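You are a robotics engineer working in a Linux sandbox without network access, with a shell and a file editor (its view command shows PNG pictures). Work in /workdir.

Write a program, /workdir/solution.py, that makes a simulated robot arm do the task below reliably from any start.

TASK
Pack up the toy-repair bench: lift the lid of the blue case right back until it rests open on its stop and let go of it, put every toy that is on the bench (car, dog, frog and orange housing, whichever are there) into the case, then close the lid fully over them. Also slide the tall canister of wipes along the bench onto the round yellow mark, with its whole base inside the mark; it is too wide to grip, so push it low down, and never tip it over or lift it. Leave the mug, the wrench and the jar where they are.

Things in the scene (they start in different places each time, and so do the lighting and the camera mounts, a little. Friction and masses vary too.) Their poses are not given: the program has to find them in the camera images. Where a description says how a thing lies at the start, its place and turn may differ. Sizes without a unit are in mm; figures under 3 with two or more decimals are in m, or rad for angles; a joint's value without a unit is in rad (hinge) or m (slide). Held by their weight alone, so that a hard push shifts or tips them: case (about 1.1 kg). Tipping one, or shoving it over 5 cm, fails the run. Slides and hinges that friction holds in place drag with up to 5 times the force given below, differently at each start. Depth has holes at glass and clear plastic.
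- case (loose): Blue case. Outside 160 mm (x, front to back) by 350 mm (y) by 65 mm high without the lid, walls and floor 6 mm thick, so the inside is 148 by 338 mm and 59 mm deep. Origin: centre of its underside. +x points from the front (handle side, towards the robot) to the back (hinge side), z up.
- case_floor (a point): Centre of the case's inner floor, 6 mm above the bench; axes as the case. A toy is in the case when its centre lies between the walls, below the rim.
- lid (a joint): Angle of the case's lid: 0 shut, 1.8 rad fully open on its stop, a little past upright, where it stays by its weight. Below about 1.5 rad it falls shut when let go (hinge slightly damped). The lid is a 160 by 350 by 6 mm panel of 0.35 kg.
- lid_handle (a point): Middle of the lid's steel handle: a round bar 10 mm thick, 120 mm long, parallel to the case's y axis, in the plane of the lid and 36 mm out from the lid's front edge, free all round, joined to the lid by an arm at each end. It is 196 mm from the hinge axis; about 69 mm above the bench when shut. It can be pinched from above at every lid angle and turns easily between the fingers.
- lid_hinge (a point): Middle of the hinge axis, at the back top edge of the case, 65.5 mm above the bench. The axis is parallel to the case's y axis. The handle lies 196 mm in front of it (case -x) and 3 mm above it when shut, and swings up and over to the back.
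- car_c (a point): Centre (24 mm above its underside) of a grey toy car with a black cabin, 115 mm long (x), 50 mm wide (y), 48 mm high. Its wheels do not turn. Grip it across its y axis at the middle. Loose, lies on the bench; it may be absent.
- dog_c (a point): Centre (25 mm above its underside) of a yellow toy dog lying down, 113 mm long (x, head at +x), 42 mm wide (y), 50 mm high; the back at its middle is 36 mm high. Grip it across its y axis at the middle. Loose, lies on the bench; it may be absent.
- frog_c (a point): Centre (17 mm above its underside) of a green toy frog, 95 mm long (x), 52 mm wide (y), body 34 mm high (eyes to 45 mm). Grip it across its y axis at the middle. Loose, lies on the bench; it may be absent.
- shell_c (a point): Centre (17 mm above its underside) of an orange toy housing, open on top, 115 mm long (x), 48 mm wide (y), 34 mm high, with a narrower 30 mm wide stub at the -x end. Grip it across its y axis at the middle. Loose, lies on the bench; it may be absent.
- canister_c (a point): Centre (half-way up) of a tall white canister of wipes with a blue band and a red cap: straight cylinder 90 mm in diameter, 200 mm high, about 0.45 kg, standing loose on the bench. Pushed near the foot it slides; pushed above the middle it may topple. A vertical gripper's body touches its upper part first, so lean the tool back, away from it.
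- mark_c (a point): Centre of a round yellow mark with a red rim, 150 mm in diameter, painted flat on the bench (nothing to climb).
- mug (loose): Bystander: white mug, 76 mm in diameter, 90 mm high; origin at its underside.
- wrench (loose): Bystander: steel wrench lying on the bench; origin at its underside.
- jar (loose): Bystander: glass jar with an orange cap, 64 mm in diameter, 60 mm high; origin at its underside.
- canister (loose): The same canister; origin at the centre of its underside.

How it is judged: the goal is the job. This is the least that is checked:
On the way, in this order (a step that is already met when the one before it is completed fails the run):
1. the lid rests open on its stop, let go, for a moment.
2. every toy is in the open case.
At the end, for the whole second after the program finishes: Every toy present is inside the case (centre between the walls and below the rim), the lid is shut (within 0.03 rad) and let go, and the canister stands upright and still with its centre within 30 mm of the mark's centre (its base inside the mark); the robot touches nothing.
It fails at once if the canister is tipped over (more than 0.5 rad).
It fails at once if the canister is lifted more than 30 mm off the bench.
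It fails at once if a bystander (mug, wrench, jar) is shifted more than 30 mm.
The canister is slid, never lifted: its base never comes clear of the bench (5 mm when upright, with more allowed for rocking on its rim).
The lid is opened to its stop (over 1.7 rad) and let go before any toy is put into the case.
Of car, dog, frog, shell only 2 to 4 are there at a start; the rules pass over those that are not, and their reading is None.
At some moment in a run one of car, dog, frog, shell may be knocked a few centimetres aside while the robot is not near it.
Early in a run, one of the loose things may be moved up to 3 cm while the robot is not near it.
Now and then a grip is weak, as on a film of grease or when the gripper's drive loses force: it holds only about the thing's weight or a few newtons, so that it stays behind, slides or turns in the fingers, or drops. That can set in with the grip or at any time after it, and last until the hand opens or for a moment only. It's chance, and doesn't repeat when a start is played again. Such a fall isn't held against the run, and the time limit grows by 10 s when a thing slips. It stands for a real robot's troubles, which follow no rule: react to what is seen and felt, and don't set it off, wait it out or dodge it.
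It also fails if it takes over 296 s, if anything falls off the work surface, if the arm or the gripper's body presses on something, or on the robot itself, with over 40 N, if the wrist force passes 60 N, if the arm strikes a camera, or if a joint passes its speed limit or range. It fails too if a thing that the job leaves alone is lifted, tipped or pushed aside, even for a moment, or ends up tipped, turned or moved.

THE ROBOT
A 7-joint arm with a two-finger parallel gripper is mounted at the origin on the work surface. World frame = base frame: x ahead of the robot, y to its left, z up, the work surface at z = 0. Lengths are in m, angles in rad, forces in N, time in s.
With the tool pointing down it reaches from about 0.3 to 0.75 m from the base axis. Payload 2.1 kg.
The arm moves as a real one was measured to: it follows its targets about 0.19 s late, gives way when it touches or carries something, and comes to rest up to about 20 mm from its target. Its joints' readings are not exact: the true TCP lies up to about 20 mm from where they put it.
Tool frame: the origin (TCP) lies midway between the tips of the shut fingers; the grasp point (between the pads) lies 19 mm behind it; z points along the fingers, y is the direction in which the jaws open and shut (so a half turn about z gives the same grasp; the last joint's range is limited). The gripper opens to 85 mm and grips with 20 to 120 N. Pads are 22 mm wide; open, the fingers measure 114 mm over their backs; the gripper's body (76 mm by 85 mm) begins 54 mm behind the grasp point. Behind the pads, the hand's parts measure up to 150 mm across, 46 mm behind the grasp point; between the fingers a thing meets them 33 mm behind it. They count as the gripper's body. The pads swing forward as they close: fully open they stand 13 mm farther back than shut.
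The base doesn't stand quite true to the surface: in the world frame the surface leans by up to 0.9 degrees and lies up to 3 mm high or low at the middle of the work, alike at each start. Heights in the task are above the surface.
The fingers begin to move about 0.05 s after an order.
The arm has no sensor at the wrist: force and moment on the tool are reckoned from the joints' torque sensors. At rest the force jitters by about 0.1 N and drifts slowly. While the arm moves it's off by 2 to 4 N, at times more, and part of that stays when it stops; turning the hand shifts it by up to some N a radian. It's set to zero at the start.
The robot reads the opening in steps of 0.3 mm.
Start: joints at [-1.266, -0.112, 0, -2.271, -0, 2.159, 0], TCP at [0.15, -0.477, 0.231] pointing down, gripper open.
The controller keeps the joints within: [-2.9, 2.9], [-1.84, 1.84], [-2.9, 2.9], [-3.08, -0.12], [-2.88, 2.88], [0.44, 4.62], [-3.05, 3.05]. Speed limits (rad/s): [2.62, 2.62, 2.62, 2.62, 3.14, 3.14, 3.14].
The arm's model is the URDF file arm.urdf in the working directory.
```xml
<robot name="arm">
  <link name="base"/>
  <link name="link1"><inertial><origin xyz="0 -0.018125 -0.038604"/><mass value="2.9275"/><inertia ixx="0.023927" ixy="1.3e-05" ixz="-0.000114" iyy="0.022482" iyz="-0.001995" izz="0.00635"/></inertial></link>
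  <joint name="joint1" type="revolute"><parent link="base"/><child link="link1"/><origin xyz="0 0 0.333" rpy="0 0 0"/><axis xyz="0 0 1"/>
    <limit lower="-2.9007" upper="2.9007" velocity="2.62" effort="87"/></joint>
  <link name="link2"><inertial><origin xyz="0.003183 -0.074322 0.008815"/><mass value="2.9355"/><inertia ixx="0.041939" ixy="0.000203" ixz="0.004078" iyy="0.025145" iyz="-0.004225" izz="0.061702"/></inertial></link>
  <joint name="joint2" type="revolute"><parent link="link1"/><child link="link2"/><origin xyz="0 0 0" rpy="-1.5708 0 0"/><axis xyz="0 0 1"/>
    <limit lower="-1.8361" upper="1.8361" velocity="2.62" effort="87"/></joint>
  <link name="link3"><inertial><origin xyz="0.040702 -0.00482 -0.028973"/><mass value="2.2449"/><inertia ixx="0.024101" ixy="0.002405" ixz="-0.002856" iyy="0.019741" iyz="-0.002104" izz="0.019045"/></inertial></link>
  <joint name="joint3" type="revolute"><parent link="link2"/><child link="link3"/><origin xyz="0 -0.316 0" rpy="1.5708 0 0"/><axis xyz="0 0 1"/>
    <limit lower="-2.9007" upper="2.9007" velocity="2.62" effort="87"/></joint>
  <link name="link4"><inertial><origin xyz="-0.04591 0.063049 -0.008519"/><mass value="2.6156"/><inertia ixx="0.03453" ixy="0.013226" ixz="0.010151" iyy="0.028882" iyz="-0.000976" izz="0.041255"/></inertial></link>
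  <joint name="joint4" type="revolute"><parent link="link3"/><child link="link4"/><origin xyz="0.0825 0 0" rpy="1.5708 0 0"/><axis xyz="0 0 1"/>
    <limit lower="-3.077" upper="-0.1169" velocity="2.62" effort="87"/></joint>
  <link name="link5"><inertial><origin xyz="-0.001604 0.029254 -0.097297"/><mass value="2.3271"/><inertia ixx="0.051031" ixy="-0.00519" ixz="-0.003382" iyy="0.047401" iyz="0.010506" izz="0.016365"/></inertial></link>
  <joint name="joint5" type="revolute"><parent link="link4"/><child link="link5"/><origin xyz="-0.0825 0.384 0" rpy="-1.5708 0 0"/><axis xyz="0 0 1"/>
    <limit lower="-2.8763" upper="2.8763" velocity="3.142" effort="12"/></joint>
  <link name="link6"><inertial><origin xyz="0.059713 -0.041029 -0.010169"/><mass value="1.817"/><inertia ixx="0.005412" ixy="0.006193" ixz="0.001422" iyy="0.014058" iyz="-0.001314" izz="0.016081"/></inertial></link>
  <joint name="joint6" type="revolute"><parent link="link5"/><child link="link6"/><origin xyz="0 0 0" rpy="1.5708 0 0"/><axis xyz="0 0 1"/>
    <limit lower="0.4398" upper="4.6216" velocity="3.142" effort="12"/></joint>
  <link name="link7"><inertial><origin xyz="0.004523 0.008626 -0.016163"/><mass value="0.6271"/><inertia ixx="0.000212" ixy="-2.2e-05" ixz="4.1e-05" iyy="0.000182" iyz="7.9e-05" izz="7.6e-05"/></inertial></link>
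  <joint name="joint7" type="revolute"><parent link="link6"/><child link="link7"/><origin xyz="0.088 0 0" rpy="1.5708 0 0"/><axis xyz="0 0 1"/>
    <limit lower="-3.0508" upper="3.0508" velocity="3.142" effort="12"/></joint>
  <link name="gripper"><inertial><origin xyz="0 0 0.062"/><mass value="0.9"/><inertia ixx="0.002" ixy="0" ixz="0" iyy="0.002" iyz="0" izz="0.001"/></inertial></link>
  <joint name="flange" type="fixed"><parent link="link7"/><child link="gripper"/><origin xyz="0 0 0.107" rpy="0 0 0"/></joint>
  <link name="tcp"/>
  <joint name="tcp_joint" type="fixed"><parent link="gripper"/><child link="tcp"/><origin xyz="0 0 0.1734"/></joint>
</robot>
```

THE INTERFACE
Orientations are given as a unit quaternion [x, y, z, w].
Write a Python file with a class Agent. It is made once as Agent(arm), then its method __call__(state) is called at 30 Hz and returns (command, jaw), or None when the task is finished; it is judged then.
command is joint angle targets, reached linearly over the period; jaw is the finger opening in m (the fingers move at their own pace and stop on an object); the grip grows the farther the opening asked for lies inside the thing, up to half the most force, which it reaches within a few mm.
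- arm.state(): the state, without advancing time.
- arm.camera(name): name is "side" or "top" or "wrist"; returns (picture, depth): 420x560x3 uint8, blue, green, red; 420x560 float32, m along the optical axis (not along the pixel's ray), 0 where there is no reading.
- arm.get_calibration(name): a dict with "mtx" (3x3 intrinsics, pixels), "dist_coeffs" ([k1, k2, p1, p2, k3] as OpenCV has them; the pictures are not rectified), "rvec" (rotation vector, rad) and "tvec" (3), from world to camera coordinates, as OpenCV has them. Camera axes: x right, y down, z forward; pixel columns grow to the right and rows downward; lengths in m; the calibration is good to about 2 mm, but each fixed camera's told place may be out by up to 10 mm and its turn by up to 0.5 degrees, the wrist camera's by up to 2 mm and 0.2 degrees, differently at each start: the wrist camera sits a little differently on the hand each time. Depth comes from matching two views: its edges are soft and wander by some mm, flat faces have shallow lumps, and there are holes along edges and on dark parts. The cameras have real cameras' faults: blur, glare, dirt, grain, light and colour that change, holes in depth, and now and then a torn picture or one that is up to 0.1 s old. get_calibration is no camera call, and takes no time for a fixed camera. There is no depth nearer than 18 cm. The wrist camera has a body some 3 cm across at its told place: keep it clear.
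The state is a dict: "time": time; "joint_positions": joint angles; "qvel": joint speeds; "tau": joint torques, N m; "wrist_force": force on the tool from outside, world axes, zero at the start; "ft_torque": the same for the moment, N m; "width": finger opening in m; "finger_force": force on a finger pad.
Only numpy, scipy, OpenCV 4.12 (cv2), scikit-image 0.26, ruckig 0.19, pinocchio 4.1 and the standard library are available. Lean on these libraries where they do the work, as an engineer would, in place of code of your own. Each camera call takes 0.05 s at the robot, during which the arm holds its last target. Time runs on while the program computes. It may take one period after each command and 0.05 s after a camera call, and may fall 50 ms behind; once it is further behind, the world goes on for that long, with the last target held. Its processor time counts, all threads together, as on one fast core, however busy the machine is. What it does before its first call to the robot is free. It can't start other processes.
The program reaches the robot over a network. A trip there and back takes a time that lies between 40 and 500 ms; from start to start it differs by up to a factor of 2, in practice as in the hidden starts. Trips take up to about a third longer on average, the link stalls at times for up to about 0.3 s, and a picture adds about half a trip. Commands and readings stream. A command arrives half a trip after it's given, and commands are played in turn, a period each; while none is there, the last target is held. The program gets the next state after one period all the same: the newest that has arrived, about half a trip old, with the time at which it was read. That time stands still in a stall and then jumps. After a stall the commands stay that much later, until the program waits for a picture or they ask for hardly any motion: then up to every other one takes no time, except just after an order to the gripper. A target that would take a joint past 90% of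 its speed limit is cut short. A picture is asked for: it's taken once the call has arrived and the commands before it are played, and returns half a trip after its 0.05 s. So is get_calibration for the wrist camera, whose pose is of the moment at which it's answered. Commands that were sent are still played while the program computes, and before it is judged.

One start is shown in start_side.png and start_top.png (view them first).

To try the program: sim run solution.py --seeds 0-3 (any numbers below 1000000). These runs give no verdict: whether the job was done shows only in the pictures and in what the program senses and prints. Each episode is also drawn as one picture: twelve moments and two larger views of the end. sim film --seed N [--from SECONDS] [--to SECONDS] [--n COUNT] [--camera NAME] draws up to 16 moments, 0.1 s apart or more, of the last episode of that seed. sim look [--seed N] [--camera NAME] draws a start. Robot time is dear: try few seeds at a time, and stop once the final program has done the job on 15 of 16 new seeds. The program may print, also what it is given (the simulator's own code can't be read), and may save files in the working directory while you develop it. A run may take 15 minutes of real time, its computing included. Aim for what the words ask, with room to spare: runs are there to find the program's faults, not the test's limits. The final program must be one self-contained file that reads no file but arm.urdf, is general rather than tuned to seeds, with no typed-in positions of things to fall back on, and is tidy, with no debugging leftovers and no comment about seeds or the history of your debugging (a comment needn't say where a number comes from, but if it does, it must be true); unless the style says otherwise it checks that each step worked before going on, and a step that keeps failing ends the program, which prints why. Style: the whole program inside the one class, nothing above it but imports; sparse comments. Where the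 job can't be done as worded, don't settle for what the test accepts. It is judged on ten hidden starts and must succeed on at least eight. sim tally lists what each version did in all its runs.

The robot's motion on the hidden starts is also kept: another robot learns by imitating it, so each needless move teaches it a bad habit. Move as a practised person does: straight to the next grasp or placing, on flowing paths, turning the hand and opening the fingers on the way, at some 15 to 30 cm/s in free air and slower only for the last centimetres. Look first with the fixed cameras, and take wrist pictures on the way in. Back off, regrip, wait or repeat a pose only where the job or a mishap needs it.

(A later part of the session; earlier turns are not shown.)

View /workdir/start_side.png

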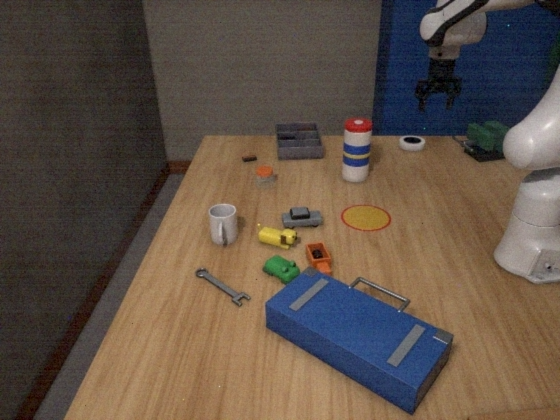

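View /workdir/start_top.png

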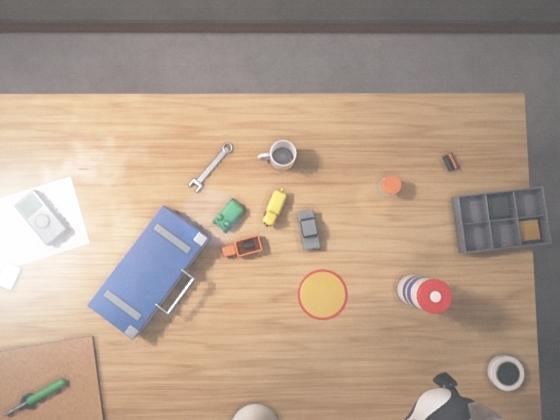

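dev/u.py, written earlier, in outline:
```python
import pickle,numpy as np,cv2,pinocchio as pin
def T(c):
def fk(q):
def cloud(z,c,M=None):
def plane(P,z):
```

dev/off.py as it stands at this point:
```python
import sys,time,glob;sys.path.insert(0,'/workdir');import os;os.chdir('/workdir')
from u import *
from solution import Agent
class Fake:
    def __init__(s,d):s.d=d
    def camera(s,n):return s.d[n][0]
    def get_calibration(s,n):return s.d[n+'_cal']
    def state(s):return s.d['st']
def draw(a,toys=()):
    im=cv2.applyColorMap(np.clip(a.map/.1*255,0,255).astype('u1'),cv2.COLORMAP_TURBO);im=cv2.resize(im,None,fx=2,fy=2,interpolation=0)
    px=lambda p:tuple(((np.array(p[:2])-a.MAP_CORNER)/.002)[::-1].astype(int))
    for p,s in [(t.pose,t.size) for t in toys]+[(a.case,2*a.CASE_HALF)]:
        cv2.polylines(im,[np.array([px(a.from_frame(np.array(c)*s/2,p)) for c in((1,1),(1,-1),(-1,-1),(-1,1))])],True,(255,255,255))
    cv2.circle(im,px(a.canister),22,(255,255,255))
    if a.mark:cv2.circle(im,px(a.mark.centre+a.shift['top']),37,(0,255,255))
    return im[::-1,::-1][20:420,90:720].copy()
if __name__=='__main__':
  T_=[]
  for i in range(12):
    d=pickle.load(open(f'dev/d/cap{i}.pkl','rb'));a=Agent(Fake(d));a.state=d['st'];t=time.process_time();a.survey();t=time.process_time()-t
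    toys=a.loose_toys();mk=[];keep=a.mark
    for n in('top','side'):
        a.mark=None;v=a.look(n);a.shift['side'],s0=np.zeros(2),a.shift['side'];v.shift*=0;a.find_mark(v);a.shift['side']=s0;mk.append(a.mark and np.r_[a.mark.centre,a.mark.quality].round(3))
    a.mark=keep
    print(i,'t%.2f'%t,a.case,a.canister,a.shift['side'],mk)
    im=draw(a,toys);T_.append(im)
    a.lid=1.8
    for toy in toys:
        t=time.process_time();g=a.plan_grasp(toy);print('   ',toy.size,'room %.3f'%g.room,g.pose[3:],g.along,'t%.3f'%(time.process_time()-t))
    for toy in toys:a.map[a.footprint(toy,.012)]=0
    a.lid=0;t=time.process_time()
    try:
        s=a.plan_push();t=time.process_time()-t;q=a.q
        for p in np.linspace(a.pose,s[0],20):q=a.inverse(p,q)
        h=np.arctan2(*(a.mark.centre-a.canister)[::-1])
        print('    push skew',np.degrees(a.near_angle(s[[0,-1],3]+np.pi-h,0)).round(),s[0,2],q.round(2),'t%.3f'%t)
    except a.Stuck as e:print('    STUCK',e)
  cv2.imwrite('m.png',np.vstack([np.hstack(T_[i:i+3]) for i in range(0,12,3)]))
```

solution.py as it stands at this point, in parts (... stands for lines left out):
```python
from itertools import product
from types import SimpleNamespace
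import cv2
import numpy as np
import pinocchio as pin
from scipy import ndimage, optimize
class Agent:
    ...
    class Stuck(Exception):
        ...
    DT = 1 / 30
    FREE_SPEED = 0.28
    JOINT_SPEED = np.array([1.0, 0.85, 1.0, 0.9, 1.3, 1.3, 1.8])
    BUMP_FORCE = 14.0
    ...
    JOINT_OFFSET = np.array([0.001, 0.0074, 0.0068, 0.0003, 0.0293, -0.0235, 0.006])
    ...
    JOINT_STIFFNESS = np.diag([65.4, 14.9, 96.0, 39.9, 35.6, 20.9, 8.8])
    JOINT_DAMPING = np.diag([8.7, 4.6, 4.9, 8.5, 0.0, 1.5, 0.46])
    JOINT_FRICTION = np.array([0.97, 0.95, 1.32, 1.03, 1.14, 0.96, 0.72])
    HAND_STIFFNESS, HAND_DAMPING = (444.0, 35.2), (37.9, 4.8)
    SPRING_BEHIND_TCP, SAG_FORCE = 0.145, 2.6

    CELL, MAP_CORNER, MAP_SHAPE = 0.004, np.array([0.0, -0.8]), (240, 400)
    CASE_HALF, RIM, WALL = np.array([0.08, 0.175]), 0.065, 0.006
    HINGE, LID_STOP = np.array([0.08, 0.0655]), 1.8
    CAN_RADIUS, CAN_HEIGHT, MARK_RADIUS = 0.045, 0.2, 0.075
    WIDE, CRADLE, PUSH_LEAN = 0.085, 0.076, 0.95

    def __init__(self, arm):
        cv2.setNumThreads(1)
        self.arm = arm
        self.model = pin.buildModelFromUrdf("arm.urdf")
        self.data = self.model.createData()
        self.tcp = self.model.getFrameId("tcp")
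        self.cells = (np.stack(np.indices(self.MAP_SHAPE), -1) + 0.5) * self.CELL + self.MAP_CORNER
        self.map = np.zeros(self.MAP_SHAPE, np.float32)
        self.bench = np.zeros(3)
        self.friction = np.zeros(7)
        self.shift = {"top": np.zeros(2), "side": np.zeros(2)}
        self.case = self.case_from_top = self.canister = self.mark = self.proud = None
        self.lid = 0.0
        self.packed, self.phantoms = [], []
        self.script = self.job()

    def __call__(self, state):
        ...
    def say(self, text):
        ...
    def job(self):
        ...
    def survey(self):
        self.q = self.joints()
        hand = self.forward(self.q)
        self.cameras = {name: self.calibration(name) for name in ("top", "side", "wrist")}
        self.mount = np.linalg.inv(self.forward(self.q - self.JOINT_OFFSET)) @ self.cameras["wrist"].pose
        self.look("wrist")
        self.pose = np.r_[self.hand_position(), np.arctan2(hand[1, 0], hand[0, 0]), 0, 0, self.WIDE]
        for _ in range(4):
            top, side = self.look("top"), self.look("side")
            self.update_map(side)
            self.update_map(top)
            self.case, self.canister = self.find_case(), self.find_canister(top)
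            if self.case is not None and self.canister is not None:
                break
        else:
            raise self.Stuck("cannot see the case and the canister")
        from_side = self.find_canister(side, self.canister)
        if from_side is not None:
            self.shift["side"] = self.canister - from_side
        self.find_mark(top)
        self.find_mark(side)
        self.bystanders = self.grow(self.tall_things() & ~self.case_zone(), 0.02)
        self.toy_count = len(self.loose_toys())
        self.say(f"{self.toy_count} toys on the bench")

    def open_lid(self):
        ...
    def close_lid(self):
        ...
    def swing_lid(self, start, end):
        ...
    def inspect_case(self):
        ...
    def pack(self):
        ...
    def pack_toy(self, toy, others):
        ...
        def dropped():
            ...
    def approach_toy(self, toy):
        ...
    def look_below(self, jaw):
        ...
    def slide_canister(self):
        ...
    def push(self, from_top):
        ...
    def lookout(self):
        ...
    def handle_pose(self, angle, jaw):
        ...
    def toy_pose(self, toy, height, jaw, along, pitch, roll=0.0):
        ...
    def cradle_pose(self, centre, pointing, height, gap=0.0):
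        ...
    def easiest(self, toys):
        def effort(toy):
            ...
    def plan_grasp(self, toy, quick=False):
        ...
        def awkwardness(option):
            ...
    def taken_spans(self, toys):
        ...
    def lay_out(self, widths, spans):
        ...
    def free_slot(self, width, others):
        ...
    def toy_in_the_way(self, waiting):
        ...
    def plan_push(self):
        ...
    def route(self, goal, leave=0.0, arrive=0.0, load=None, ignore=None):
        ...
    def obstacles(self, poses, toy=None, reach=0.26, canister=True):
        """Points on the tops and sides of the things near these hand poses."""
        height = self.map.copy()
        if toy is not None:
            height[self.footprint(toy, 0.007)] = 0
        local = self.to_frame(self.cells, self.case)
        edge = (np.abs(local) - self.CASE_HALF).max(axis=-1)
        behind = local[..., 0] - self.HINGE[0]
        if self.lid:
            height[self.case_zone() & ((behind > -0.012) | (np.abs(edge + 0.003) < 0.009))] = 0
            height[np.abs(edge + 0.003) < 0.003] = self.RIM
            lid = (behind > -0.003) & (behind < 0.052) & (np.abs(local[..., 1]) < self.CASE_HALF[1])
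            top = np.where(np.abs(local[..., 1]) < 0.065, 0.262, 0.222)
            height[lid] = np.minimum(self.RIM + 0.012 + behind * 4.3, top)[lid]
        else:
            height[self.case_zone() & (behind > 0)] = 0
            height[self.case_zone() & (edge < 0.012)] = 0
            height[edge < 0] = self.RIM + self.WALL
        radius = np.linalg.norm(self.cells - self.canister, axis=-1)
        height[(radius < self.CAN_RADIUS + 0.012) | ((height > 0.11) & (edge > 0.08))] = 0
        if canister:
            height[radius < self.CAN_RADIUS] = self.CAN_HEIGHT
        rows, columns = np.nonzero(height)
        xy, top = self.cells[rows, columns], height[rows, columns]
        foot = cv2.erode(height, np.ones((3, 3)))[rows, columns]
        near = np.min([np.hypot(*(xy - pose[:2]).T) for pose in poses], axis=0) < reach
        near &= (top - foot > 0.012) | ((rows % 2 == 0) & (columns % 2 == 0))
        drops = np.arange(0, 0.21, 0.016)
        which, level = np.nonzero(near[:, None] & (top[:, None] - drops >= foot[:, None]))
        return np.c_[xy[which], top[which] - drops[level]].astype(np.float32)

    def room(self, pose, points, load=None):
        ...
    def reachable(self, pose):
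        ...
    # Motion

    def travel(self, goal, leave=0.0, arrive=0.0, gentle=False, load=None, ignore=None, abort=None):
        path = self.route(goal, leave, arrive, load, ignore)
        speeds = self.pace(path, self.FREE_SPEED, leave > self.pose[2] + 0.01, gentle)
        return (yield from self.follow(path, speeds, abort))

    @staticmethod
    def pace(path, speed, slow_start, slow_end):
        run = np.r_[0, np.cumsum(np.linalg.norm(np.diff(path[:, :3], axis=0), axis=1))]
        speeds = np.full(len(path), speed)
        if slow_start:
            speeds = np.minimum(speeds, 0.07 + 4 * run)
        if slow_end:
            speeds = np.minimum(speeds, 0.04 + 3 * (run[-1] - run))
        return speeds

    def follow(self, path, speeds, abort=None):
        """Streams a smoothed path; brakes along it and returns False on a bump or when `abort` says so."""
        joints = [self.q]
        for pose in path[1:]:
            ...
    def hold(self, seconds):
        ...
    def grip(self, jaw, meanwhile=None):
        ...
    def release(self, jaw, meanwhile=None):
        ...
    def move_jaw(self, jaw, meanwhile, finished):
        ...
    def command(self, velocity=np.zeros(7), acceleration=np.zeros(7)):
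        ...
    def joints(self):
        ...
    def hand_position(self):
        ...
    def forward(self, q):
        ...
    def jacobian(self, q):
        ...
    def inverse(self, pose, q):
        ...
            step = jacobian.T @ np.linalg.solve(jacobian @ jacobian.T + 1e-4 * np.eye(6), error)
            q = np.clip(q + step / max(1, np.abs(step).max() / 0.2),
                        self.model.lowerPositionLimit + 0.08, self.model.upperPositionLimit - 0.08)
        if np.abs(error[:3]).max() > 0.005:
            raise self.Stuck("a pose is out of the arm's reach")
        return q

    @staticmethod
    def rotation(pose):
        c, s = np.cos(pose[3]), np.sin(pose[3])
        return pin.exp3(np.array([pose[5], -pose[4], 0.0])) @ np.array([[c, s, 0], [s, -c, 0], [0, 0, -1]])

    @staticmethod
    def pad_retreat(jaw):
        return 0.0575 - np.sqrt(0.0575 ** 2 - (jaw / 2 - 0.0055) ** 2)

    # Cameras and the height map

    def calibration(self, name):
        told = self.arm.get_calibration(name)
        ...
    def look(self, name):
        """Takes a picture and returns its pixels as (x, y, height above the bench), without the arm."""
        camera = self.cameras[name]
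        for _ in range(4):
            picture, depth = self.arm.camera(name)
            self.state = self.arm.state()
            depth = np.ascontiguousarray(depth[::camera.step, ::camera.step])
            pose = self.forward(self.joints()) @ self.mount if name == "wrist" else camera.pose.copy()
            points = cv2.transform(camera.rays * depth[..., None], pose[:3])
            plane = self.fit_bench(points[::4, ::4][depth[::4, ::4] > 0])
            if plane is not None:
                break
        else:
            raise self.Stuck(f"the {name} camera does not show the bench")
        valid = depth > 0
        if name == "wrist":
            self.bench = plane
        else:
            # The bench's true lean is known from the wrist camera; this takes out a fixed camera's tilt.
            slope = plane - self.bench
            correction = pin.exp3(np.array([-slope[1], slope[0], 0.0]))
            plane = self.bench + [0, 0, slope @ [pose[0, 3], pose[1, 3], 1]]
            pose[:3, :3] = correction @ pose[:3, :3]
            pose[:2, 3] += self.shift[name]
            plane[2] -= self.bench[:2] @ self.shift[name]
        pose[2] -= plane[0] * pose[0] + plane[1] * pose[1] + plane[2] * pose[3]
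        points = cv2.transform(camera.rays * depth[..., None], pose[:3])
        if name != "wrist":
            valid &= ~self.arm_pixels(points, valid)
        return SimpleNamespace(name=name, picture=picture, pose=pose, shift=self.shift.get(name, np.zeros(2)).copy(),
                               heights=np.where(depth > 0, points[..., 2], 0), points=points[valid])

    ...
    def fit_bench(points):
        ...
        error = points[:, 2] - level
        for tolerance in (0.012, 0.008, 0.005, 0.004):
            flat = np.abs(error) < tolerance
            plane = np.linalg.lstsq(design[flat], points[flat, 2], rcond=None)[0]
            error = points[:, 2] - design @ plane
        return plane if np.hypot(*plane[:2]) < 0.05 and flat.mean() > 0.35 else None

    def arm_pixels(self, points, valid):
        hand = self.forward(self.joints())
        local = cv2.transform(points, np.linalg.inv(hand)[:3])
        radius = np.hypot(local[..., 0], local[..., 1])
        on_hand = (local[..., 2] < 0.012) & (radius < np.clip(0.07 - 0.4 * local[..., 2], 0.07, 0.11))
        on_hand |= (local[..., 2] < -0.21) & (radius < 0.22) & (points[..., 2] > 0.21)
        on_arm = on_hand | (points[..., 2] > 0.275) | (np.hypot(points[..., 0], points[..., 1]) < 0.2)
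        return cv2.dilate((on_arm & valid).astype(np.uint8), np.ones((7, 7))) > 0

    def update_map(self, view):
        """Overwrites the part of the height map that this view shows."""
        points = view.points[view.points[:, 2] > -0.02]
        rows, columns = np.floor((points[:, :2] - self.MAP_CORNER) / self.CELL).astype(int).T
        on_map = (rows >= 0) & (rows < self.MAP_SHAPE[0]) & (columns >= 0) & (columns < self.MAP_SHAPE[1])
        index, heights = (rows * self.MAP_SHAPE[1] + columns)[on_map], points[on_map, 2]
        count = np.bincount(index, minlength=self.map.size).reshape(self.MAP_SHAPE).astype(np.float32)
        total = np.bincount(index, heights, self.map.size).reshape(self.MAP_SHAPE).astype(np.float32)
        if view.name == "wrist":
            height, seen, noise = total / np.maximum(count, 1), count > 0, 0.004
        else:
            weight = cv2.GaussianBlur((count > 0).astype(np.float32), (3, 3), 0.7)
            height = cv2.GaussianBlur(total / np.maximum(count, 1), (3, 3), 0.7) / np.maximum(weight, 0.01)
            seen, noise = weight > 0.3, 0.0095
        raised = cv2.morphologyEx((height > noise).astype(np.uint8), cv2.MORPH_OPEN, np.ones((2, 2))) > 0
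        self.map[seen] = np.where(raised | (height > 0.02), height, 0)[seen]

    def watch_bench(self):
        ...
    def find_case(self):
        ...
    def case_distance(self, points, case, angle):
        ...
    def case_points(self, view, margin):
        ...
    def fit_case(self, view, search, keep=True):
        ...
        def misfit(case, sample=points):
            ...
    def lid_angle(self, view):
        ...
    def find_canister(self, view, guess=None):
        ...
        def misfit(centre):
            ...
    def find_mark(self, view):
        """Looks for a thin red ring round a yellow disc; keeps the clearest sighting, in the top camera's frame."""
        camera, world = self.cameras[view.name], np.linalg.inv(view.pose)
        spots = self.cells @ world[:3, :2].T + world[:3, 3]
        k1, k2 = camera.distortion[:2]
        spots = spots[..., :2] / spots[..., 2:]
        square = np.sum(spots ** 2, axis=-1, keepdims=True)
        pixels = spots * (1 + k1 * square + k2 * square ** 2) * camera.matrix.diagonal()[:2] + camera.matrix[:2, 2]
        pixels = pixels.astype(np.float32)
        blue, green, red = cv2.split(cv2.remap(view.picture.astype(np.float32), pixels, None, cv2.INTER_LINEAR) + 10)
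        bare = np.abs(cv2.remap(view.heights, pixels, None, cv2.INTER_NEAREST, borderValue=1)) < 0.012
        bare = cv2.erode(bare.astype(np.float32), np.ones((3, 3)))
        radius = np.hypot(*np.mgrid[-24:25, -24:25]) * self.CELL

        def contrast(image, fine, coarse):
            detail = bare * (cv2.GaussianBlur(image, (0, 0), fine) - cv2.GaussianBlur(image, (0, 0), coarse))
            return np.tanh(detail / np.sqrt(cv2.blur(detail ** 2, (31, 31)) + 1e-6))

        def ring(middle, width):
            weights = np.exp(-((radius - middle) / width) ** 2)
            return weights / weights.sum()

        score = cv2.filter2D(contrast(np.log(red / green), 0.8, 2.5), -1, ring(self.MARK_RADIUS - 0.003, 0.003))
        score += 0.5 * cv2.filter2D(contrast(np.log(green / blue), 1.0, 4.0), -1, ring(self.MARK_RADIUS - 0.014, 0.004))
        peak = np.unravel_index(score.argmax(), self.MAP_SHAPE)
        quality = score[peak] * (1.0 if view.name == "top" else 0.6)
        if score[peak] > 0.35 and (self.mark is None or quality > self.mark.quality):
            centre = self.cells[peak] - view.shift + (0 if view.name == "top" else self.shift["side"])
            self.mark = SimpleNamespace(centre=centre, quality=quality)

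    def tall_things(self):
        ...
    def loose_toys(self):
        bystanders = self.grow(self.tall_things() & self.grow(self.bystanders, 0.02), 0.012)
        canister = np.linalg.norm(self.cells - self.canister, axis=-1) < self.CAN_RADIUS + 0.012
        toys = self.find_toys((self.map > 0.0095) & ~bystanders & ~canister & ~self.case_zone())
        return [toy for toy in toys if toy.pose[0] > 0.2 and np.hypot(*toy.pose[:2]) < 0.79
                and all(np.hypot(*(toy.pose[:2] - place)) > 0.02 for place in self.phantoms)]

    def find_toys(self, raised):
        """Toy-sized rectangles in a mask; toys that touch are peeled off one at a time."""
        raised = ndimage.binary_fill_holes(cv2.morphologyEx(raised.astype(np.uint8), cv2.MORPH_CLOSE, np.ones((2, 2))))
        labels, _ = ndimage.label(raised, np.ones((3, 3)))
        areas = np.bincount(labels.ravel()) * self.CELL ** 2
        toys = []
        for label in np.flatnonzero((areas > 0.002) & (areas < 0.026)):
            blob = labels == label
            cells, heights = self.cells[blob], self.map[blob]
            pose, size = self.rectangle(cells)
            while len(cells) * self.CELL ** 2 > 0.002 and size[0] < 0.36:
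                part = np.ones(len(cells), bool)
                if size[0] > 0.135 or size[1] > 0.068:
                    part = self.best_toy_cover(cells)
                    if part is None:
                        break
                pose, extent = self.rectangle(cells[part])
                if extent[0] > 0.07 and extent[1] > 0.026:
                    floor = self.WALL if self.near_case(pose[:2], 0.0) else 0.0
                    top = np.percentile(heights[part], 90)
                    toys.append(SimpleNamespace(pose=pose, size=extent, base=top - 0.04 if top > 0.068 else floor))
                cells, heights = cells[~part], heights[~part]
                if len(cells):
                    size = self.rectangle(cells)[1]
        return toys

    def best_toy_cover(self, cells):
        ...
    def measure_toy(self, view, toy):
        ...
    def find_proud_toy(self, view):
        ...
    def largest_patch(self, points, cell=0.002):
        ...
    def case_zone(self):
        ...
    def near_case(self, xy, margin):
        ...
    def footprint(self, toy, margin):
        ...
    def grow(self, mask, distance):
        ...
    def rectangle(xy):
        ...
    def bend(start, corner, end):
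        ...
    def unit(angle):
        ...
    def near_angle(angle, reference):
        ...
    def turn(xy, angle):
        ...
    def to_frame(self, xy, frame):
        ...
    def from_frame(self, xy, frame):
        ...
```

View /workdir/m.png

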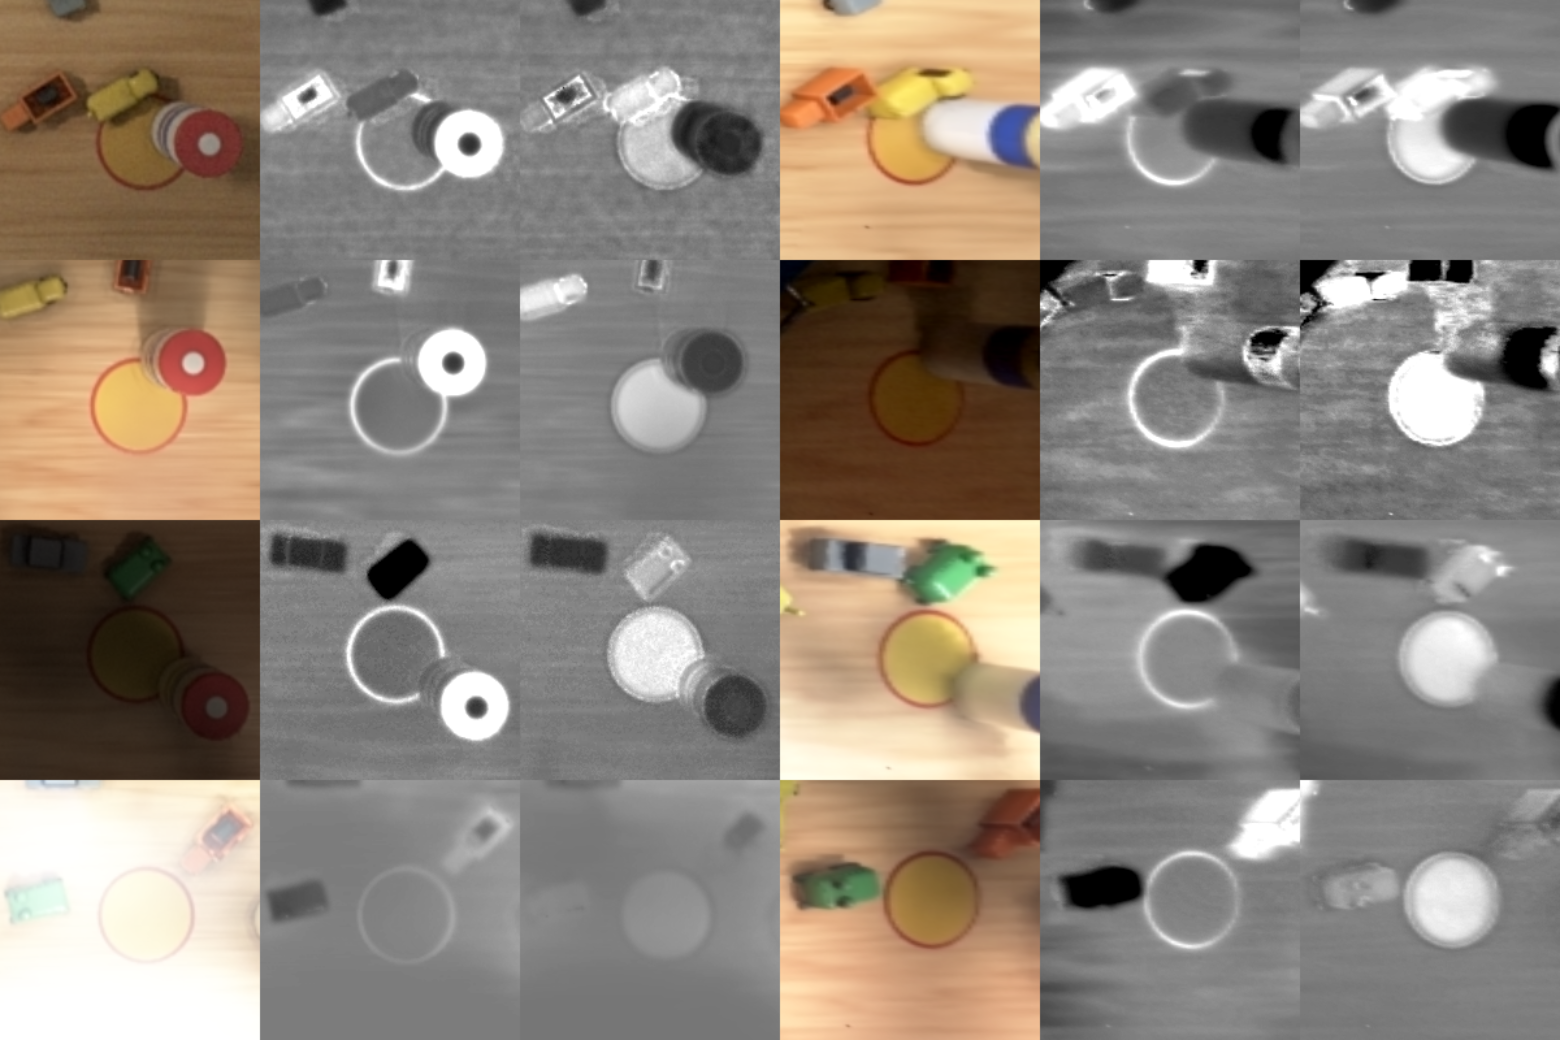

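```bash
cd /workdir; cat > dev/ed.py <<'E'
import re
class Ed:
    def __init__(s): s.t=open('/workdir/solution.py').read()
    def r(s,a,b):
        assert s.t.count(a)==1,(s.t.count(a),a); s.t=s.t.replace(a,b)
    def m(s,name,body):
        m=re.search(r'    def '+name+r'\(.*?(?=\n    (def |@|# [A-Z])|\Z)',s.t,re.S); assert m,name
        s.t=s.t[:m.start()]+body.lstrip('\n')+s.t[m.end()+(0 if body else 1):]
    def w(s): open('/workdir/solution.py','w').write(s.t)
E
cd dev; python3 - <<'E'
from ed import *
e=Ed()
a=e.t.index("        radius = np.hypot(*np.mgrid[-24:25");b=e.t.index("    def find_toys(")
e.t=e.t[:a]+'''        radius = np.hypot(*np.mgrid[-24:25, -24:25]).astype(np.float32) * self.CELL
        window = ((radius > 0.05) & (radius < 0.095)).astype(np.float32)

        def total(image, weights):
            return cv2.filter2D(bare * image, -1, window * weights, borderType=cv2.BORDER_CONSTANT)

        count = total(1, 1) + 1

        def correlation(image, pattern):
            image = image - cv2.mean(image, bare.astype(np.uint8))[0]
            of_image, of_pattern = total(image, 1), total(1, pattern)
            spread = (total(image ** 2, 1) - of_image ** 2 / count) * (total(1, pattern ** 2) - of_pattern ** 2 / count)
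            return (total(image, pattern) - of_image * of_pattern / count) / np.sqrt(np.maximum(spread, 0.1))

        rim = np.exp(-((radius - self.MARK_RADIUS + 0.003) / 0.004) ** 2)
        disc = np.clip((self.MARK_RADIUS - radius) / 0.008 + 0.3, 0, 1)
        score = correlation(np.log(red / green), rim) + 0.5 * correlation(np.log(green / blue), disc)
        score *= np.minimum(count / (0.4 * window.sum()), 1) * self.in_workspace(self.cells)
        peak = np.unravel_index(score.argmax(), self.MAP_SHAPE)
        quality = score[peak] * (1.0 if view.name == "top" else 0.75)
        if score[peak] > 0.7 and (self.mark is None or quality > self.mark.quality):
            self.mark = SimpleNamespace(centre=self.cells[peak] - view.shift, quality=quality)

    def find_bystanders(self):
        """Places the mug and the jar by their outlines; later sightings must be near the earlier ones."""
        radius = np.hypot(*np.mgrid[-14:15, -14:15]) * self.CELL
        height = np.minimum(self.map, 0.06) * ~self.case_zone() * ~self.disc(self.canister, 0.06)

        def mean(image, inner, outer):
            ring = (radius >= inner) & (radius < outer)
            return cv2.filter2D(image, -1, ring / ring.sum())

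        scores = {"mug": mean(height, 0.03, 0.04) - mean(height, 0, 0.02) - 0.5 * mean(height, 0.048, 0.056),
                  "jar": 0.04 - 2 * mean(np.abs(height - 0.06), 0, 0.026) - 0.5 * mean(height, 0.04, 0.05)}
        for name, score in scores.items():
            known = self.bystanders.get(name)
            score *= self.in_workspace(self.cells, 0.95) if known is None else self.disc(known, 0.045)
            peak = np.unravel_index(score.argmax(), self.MAP_SHAPE)
            if score[peak] > 0.02:
                self.bystanders[name] = self.cells[peak]

    def loose_toys(self):
        self.find_bystanders()
        raised = (self.map > 0.0095) & ~self.case_zone() & ~self.disc(self.canister, self.CAN_RADIUS + 0.012)
        for name, centre in self.bystanders.items():
            raised &= ~self.disc(centre, self.BYSTANDERS[name][0] + 0.01)
        return [toy for toy in self.find_toys(raised) if self.in_workspace(toy.pose[:2])
                and all(np.hypot(*(toy.pose[:2] - place)) > 0.02 for place in self.phantoms)]

'''+e.t[b:]
e.m('grow','''
    def disc(self, centre, radius):
        return (self.cells[:, :1, 0] - centre[0]) ** 2 + (self.cells[:1, :, 1] - centre[1]) ** 2 < radius ** 2

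    @staticmethod
    def in_workspace(xy, reach=0.79):
        return (xy[..., 0] > 0.2) & (np.hypot(xy[..., 0], xy[..., 1]) < reach)
''')
e.r("        self.bystanders = self.grow(self.tall_things() & ~self.case_zone(), 0.02)\n","")
e.r("        self.packed, self.phantoms = [], []\n","        self.packed, self.phantoms, self.bystanders = [], [], {}\n")
e.r("    WIDE, CRADLE",'    BYSTANDERS = {"mug": (0.038, 0.09), "jar": (0.032, 0.06)}  # radius, height\n    WIDE, CRADLE')
e.r('''        radius = np.linalg.norm(self.cells - self.canister, axis=-1)
        height[(radius < self.CAN_RADIUS + 0.012) | ((height > 0.11) & (edge > 0.08))] = 0
        if canister:
            height[radius < self.CAN_RADIUS] = self.CAN_HEIGHT
''','''        height[self.disc(self.canister, self.CAN_RADIUS + 0.018) | ((height > 0.11) & (edge > 0.08))] = 0
        for name, centre in self.bystanders.items():
            radius, top = self.BYSTANDERS[name]
            height[self.disc(centre, radius + 0.002)] = top
        if canister:
            height[self.disc(self.canister, self.CAN_RADIUS + 0.001)] = self.CAN_HEIGHT
''')
e.r('''        if name != "wrist":
            valid &= ~self.arm_pixels(points, valid)
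''','''        if name != "wrist":
            valid &= ~self.arm_pixels(points, valid)
        valid &= ~self.smeared(depth)
''')
e.r('''    def arm_pixels(''','''    @staticmethod
    def smeared(depth):
        """Pixels that hang between a tall thing's edge and the bench behind it."""
        kernel = np.ones((7, 7), np.uint8)
        nearest, farthest = cv2.erode(np.where(depth > 0, depth, 9), kernel), cv2.dilate(depth, kernel)
        return (farthest - nearest > 0.1) & (depth - nearest > 0.02)

    def arm_pixels(''')
e.r('''            seen, noise = weight > 0.3, 0.0095
''','''            seen, noise = weight > 0.3, 0.0085
''')
e.r("(self.map > 0.0095)","(self.map > 0.0085)")
e.w()
E
sed -i "s/    cv2.circle(im,px(a.canister),22,(255,255,255))/    [cv2.circle(im,px(c),22,(255,255,255)) for c in [a.canister,*a.bystanders.values()]]/; s/print('   ',toy.size/g.room<.012 and print('   ',toy.size/" off.py; OMP_NUM_THREADS=1 python3 off.py
```

View /workdir/m.png

```text
  0.0 s  3 toys on the bench
0 t0.47 [0.4628 0.2811 0.7568] [ 0.5629 -0.4363] [0.0026 0.0014] [array([ 0.398, -0.222,  1.284]), array([ 0.402, -0.226,  0.897])]
    push skew [-77. -13.] 0.025 [-0.99  1.1   0.01 -1.13  0.9   1.74  0.88] t0.038
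  0.0 s  2 toys on the bench
1 t0.44 [0.4864 0.2322 1.033 ] [ 0.5455 -0.4264] [-0.0028  0.0035] [array([ 0.37 , -0.198,  1.386]), array([ 0.374, -0.198,  0.953])]
    push skew [-77. -13.] 0.025 [-1.    1.03  0.01 -1.26  0.91  1.77  0.83] t0.044
  0.0 s  4 toys on the bench
2 t0.45 [0.525  0.245  0.7854] [ 0.3944 -0.3079] [-0.0071 -0.0054] [array([ 0.378, -0.254,  1.303]), array([ 0.378, -0.254,  0.942])]
    push skew [-7. -7.] 0.025 [-0.92  0.95  0.01 -1.34  0.4   1.42  0.37] t0.018
  0.0 s  2 toys on the bench
3 t0.48 [0.5714 0.1839 0.9273] [ 0.4506 -0.3421] [ 0.0061 -0.0094] [array([ 0.37 , -0.222,  1.388]), array([ 0.374, -0.222,  0.956])]
    push skew [-46. -14.] 0.025 [-0.98  0.96  0.01 -1.35  0.62  1.55  0.56] t0.026
  0.0 s  2 toys on the bench
4 t0.48 [0.574  0.146  0.7854] [ 0.4539 -0.2944] [-0.0131  0.004 ] [array([ 0.378, -0.246,  1.355]), array([ 0.378, -0.25 ,  0.922])]
    push skew [54.  6.] 0.025 [-0.28  0.99  0.01 -1.29 -0.53  1.46 -0.48] t0.029
  0.0 s  2 toys on the bench
5 t0.47 [0.5449 0.2454 0.833 ] [ 0.4917 -0.4412] [-0.0057  0.008 ] [array([ 0.402, -0.258,  1.422]), array([ 0.398, -0.258,  0.951])]
    push skew [-62. -14.] 0.025 [-1.07  1.04  0.01 -1.23  0.82  1.68  0.77] t0.036
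  0.0 s  3 toys on the bench
6 t0.44 [0.4735 0.2589 0.8709] [ 0.4681 -0.4384] [ 0.0024 -0.0083] [array([ 0.37 , -0.234,  1.374]), array([ 0.374, -0.234,  0.764])]
    push skew [-62. -14.] 0.025 [-1.1   0.98  0.01 -1.33  0.81  1.69  0.73] t0.030
  0.0 s  2 toys on the bench
7 t0.46 [0.523  0.3113 0.8288] [ 0.3338 -0.3899] [-0.0113 -0.0088] [array([ 0.39 , -0.234,  1.371]), array([ 0.39 , -0.238,  0.853])]
    push skew [0. 0.] 0.025 [-1.2   0.85  0.01 -1.55  0.57  1.59  0.47] t0.017
  0.0 s  4 toys on the bench
8 t0.45 [0.5678 0.3048 0.9828] [ 0.3479 -0.3172] [0.0014 0.0016] [array([ 0.398, -0.238,  1.357]), array([ 0.394, -0.238,  0.881])]
    push skew [0. 0.] 0.025 [-1.16  0.61  0.01 -2.01  0.77  1.85  0.45] t0.019
  0.0 s  4 toys on the bench
9 t0.46 [0.5016 0.3595 0.976 ] [ 0.5144 -0.3815] [-0.0022  0.0061] [array([ 0.414, -0.246,  1.364]), array([ 0.414, -0.25 ,  0.984])]
    push skew [-62. -14.] 0.025 [-0.98  1.04  0.01 -1.22  0.77  1.62  0.73] t0.031
  0.0 s  2 toys on the bench
10 t0.46 [0.5082 0.2902 0.8036] [ 0.4387 -0.4431] [-0.0034 -0.0104] [array([ 0.382, -0.226,  1.349]), array([ 0.382, -0.226,  0.922])]
    push skew [-46. -14.] 0.025 [-1.13  1.01  0.01 -1.27  0.74  1.61  0.69] t0.023
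  0.0 s  4 toys on the bench
11 t0.45 [0.4949 0.2968 0.7576] [ 0.3974 -0.4629] [-0.0152  0.0065] [array([ 0.402, -0.254,  0.915]), array([ 0.406, -0.25 ,  0.901])]
    push skew [-31.   1.] 0.025 [-1.21  0.95  0.01 -1.38  0.76  1.66  0.67] t0.020
```

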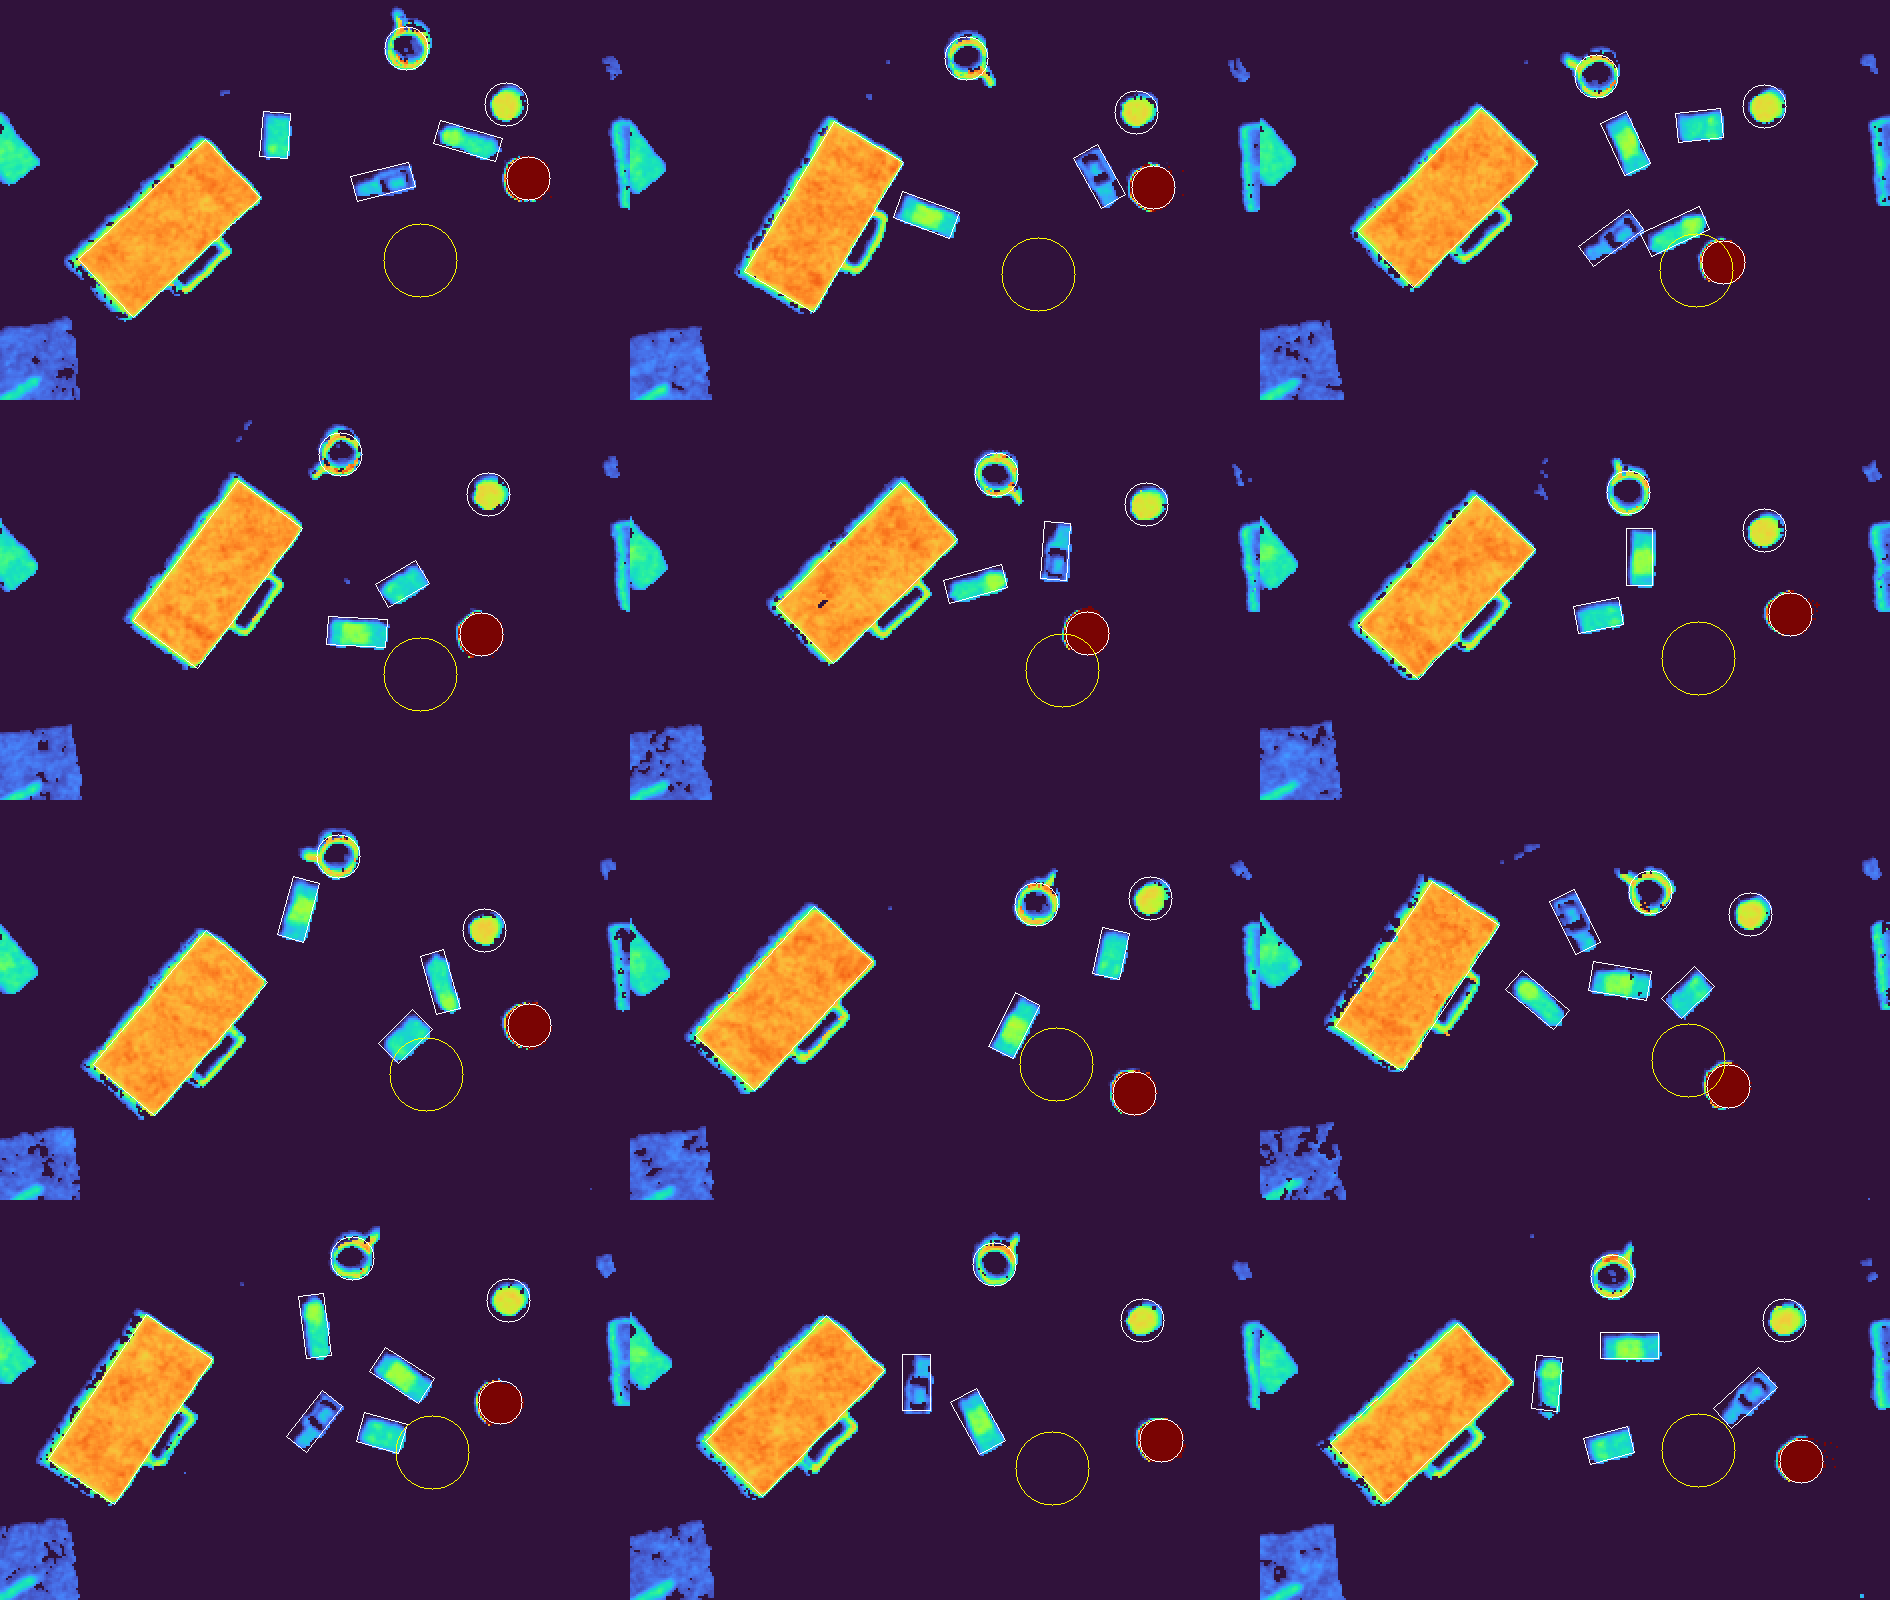

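```bash
cd /workdir/dev; python3 - <<'E'
from ed import *
e=Ed()
e.r('''            self.mark = SimpleNamespace(centre=self.cells[peak] - view.shift, quality=quality)
''','''            to_top = self.shift["side"] if view.name == "side" else 0
            self.mark = SimpleNamespace(centre=self.cells[peak] - view.shift + to_top, quality=quality)
''')
e.r("cv2.MORPH_CLOSE, np.ones((2, 2))))","cv2.MORPH_CLOSE, np.ones((3, 3))))")
e.w()
E
cat > tail.py <<'E'


import pickle, os, time
Base = Agent
class Rec:
    def __init__(s, arm, ag): s.arm=arm; s.ag=ag; s.dir=None; s.ev=[]; s.n=0
    def state(s):
        r=s.arm.state(); s.ev.append(('state',r)); return r
    def get_calibration(s,n):
        r=s.arm.get_calibration(n); s.ev.append(('cal',r))
        if s.dir is None:
            s.dir='/workdir/dev/r/%06d'%int(abs(r['tvec'][0])*1e9%1e6); os.makedirs(s.dir,exist_ok=True); print('LOG',s.dir)
        return r
    def camera(s,n):
        r=s.arm.camera(n); f='%s/%d.pkl'%(s.dir,s.n); s.n+=1
        pickle.dump(r,open(f,'wb')); s.ev.append(('cam',n,f)); return r
class Agent(Base):
    def __init__(s,arm):
        s.rec=Rec(arm,s); Base.__init__(s,s.rec); s.log=[]
    def dump(s): pickle.dump((s.rec.ev,s.log),open(s.rec.dir+'/log.pkl','wb'))
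    def __call__(s,st):
        s.rec.ev.append(('call',st))
        try: r=Base.__call__(s,st)
        except Exception: s.dump(); raise
        if r is None: s.dump()
        else: s.log.append(np.r_[st['time'],s.pose,s.hand_position(),st['wrist_force'],st['width'],st['finger_force'],s.q,s.joints()])
        return r
    def fit_case(s,view,search,keep=True):
        c=Base.fit_case(s,view,search,keep)
        if keep or c is None: s.say(f'  case {view.name} {None if c is None else c.round(4)} shift {s.shift["top"].round(4)}')
        return c
    def plan_grasp(s,toy,quick=False):
        g=Base.plan_grasp(s,toy,quick)
        if not quick and (g.room<.013 or g.along or abs(g.pose[4:6]).max()>0): s.say(f'  grasp {g.pose.round(3)} room {g.room:.3f} size {toy.size.round(3)}')
        return g
E
cat > run.sh <<'E'
cd /workdir; cat solution.py dev/tail.py > dev/w.py; sim run dev/w.py --seeds $1
E
cat > pl.py <<'E'
from u import *
import sys
ev,log=pickle.load(open(f'/workdir/dev/r/{sys.argv[1]}/log.pkl','rb'));L=np.array(log)
if len(sys.argv)>2:L=L[(L[:,0]>float(sys.argv[2]))&(L[:,0]<float(sys.argv[3]))]
t=L[:,0];ref=L[:,1:4];me=L[:,8:11];e=[]
for i in range(len(L)):
    h=ref[max(0,i-20):i+1];h=np.vstack([h[:-1]+(h[1:]-h[:-1])*k for k in np.linspace(0,1,8)]+[h]);d=me[i]-h;e.append(d[np.linalg.norm(d,axis=1).argmin()])
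sp=np.r_[0,np.linalg.norm(np.diff(me,axis=0),axis=1)/np.maximum(np.diff(t),.03)]
plot([('xyz',t,me),('err',t,np.clip(e,-.012,.012)),('speed',t,sp),('F',t,L[:,11:14]),('w',t,L[:,[7,14]]),('ff',t,L[:,15]),('yaw',t,L[:,4])],H=160)
E
bash run.sh 9
```

```text
seed 9: ran (23.6 s, 0.23 s of it while the program computed)
  peaks (forces smoothed over 0.04 s; joint_speed as a share of its limit): {'wrist_N': 5.64, 'joint_speed': 0.59}
  printed:
    LOG /workdir/dev/r/774926
      0.6 s  4 toys on the bench
      4.5 s    case wrist [0.4953 0.3508 0.9861] shift [0. 0.]
     11.3 s  the lid did not stay open
     12.9 s    case wrist [0.6213 0.3957 0.9296] shift [0. 0.]
     15.1 s  lost the handle
     15.6 s  the lid did not stay open
     17.1 s    case wrist [0.5919 0.4285 1.0008] shift [0. 0.]
     22.2 s  giving up: there is no clear way for the hand
seed 9 drawn, picture: /workdir/pics/film_15_9.png
1 run
```

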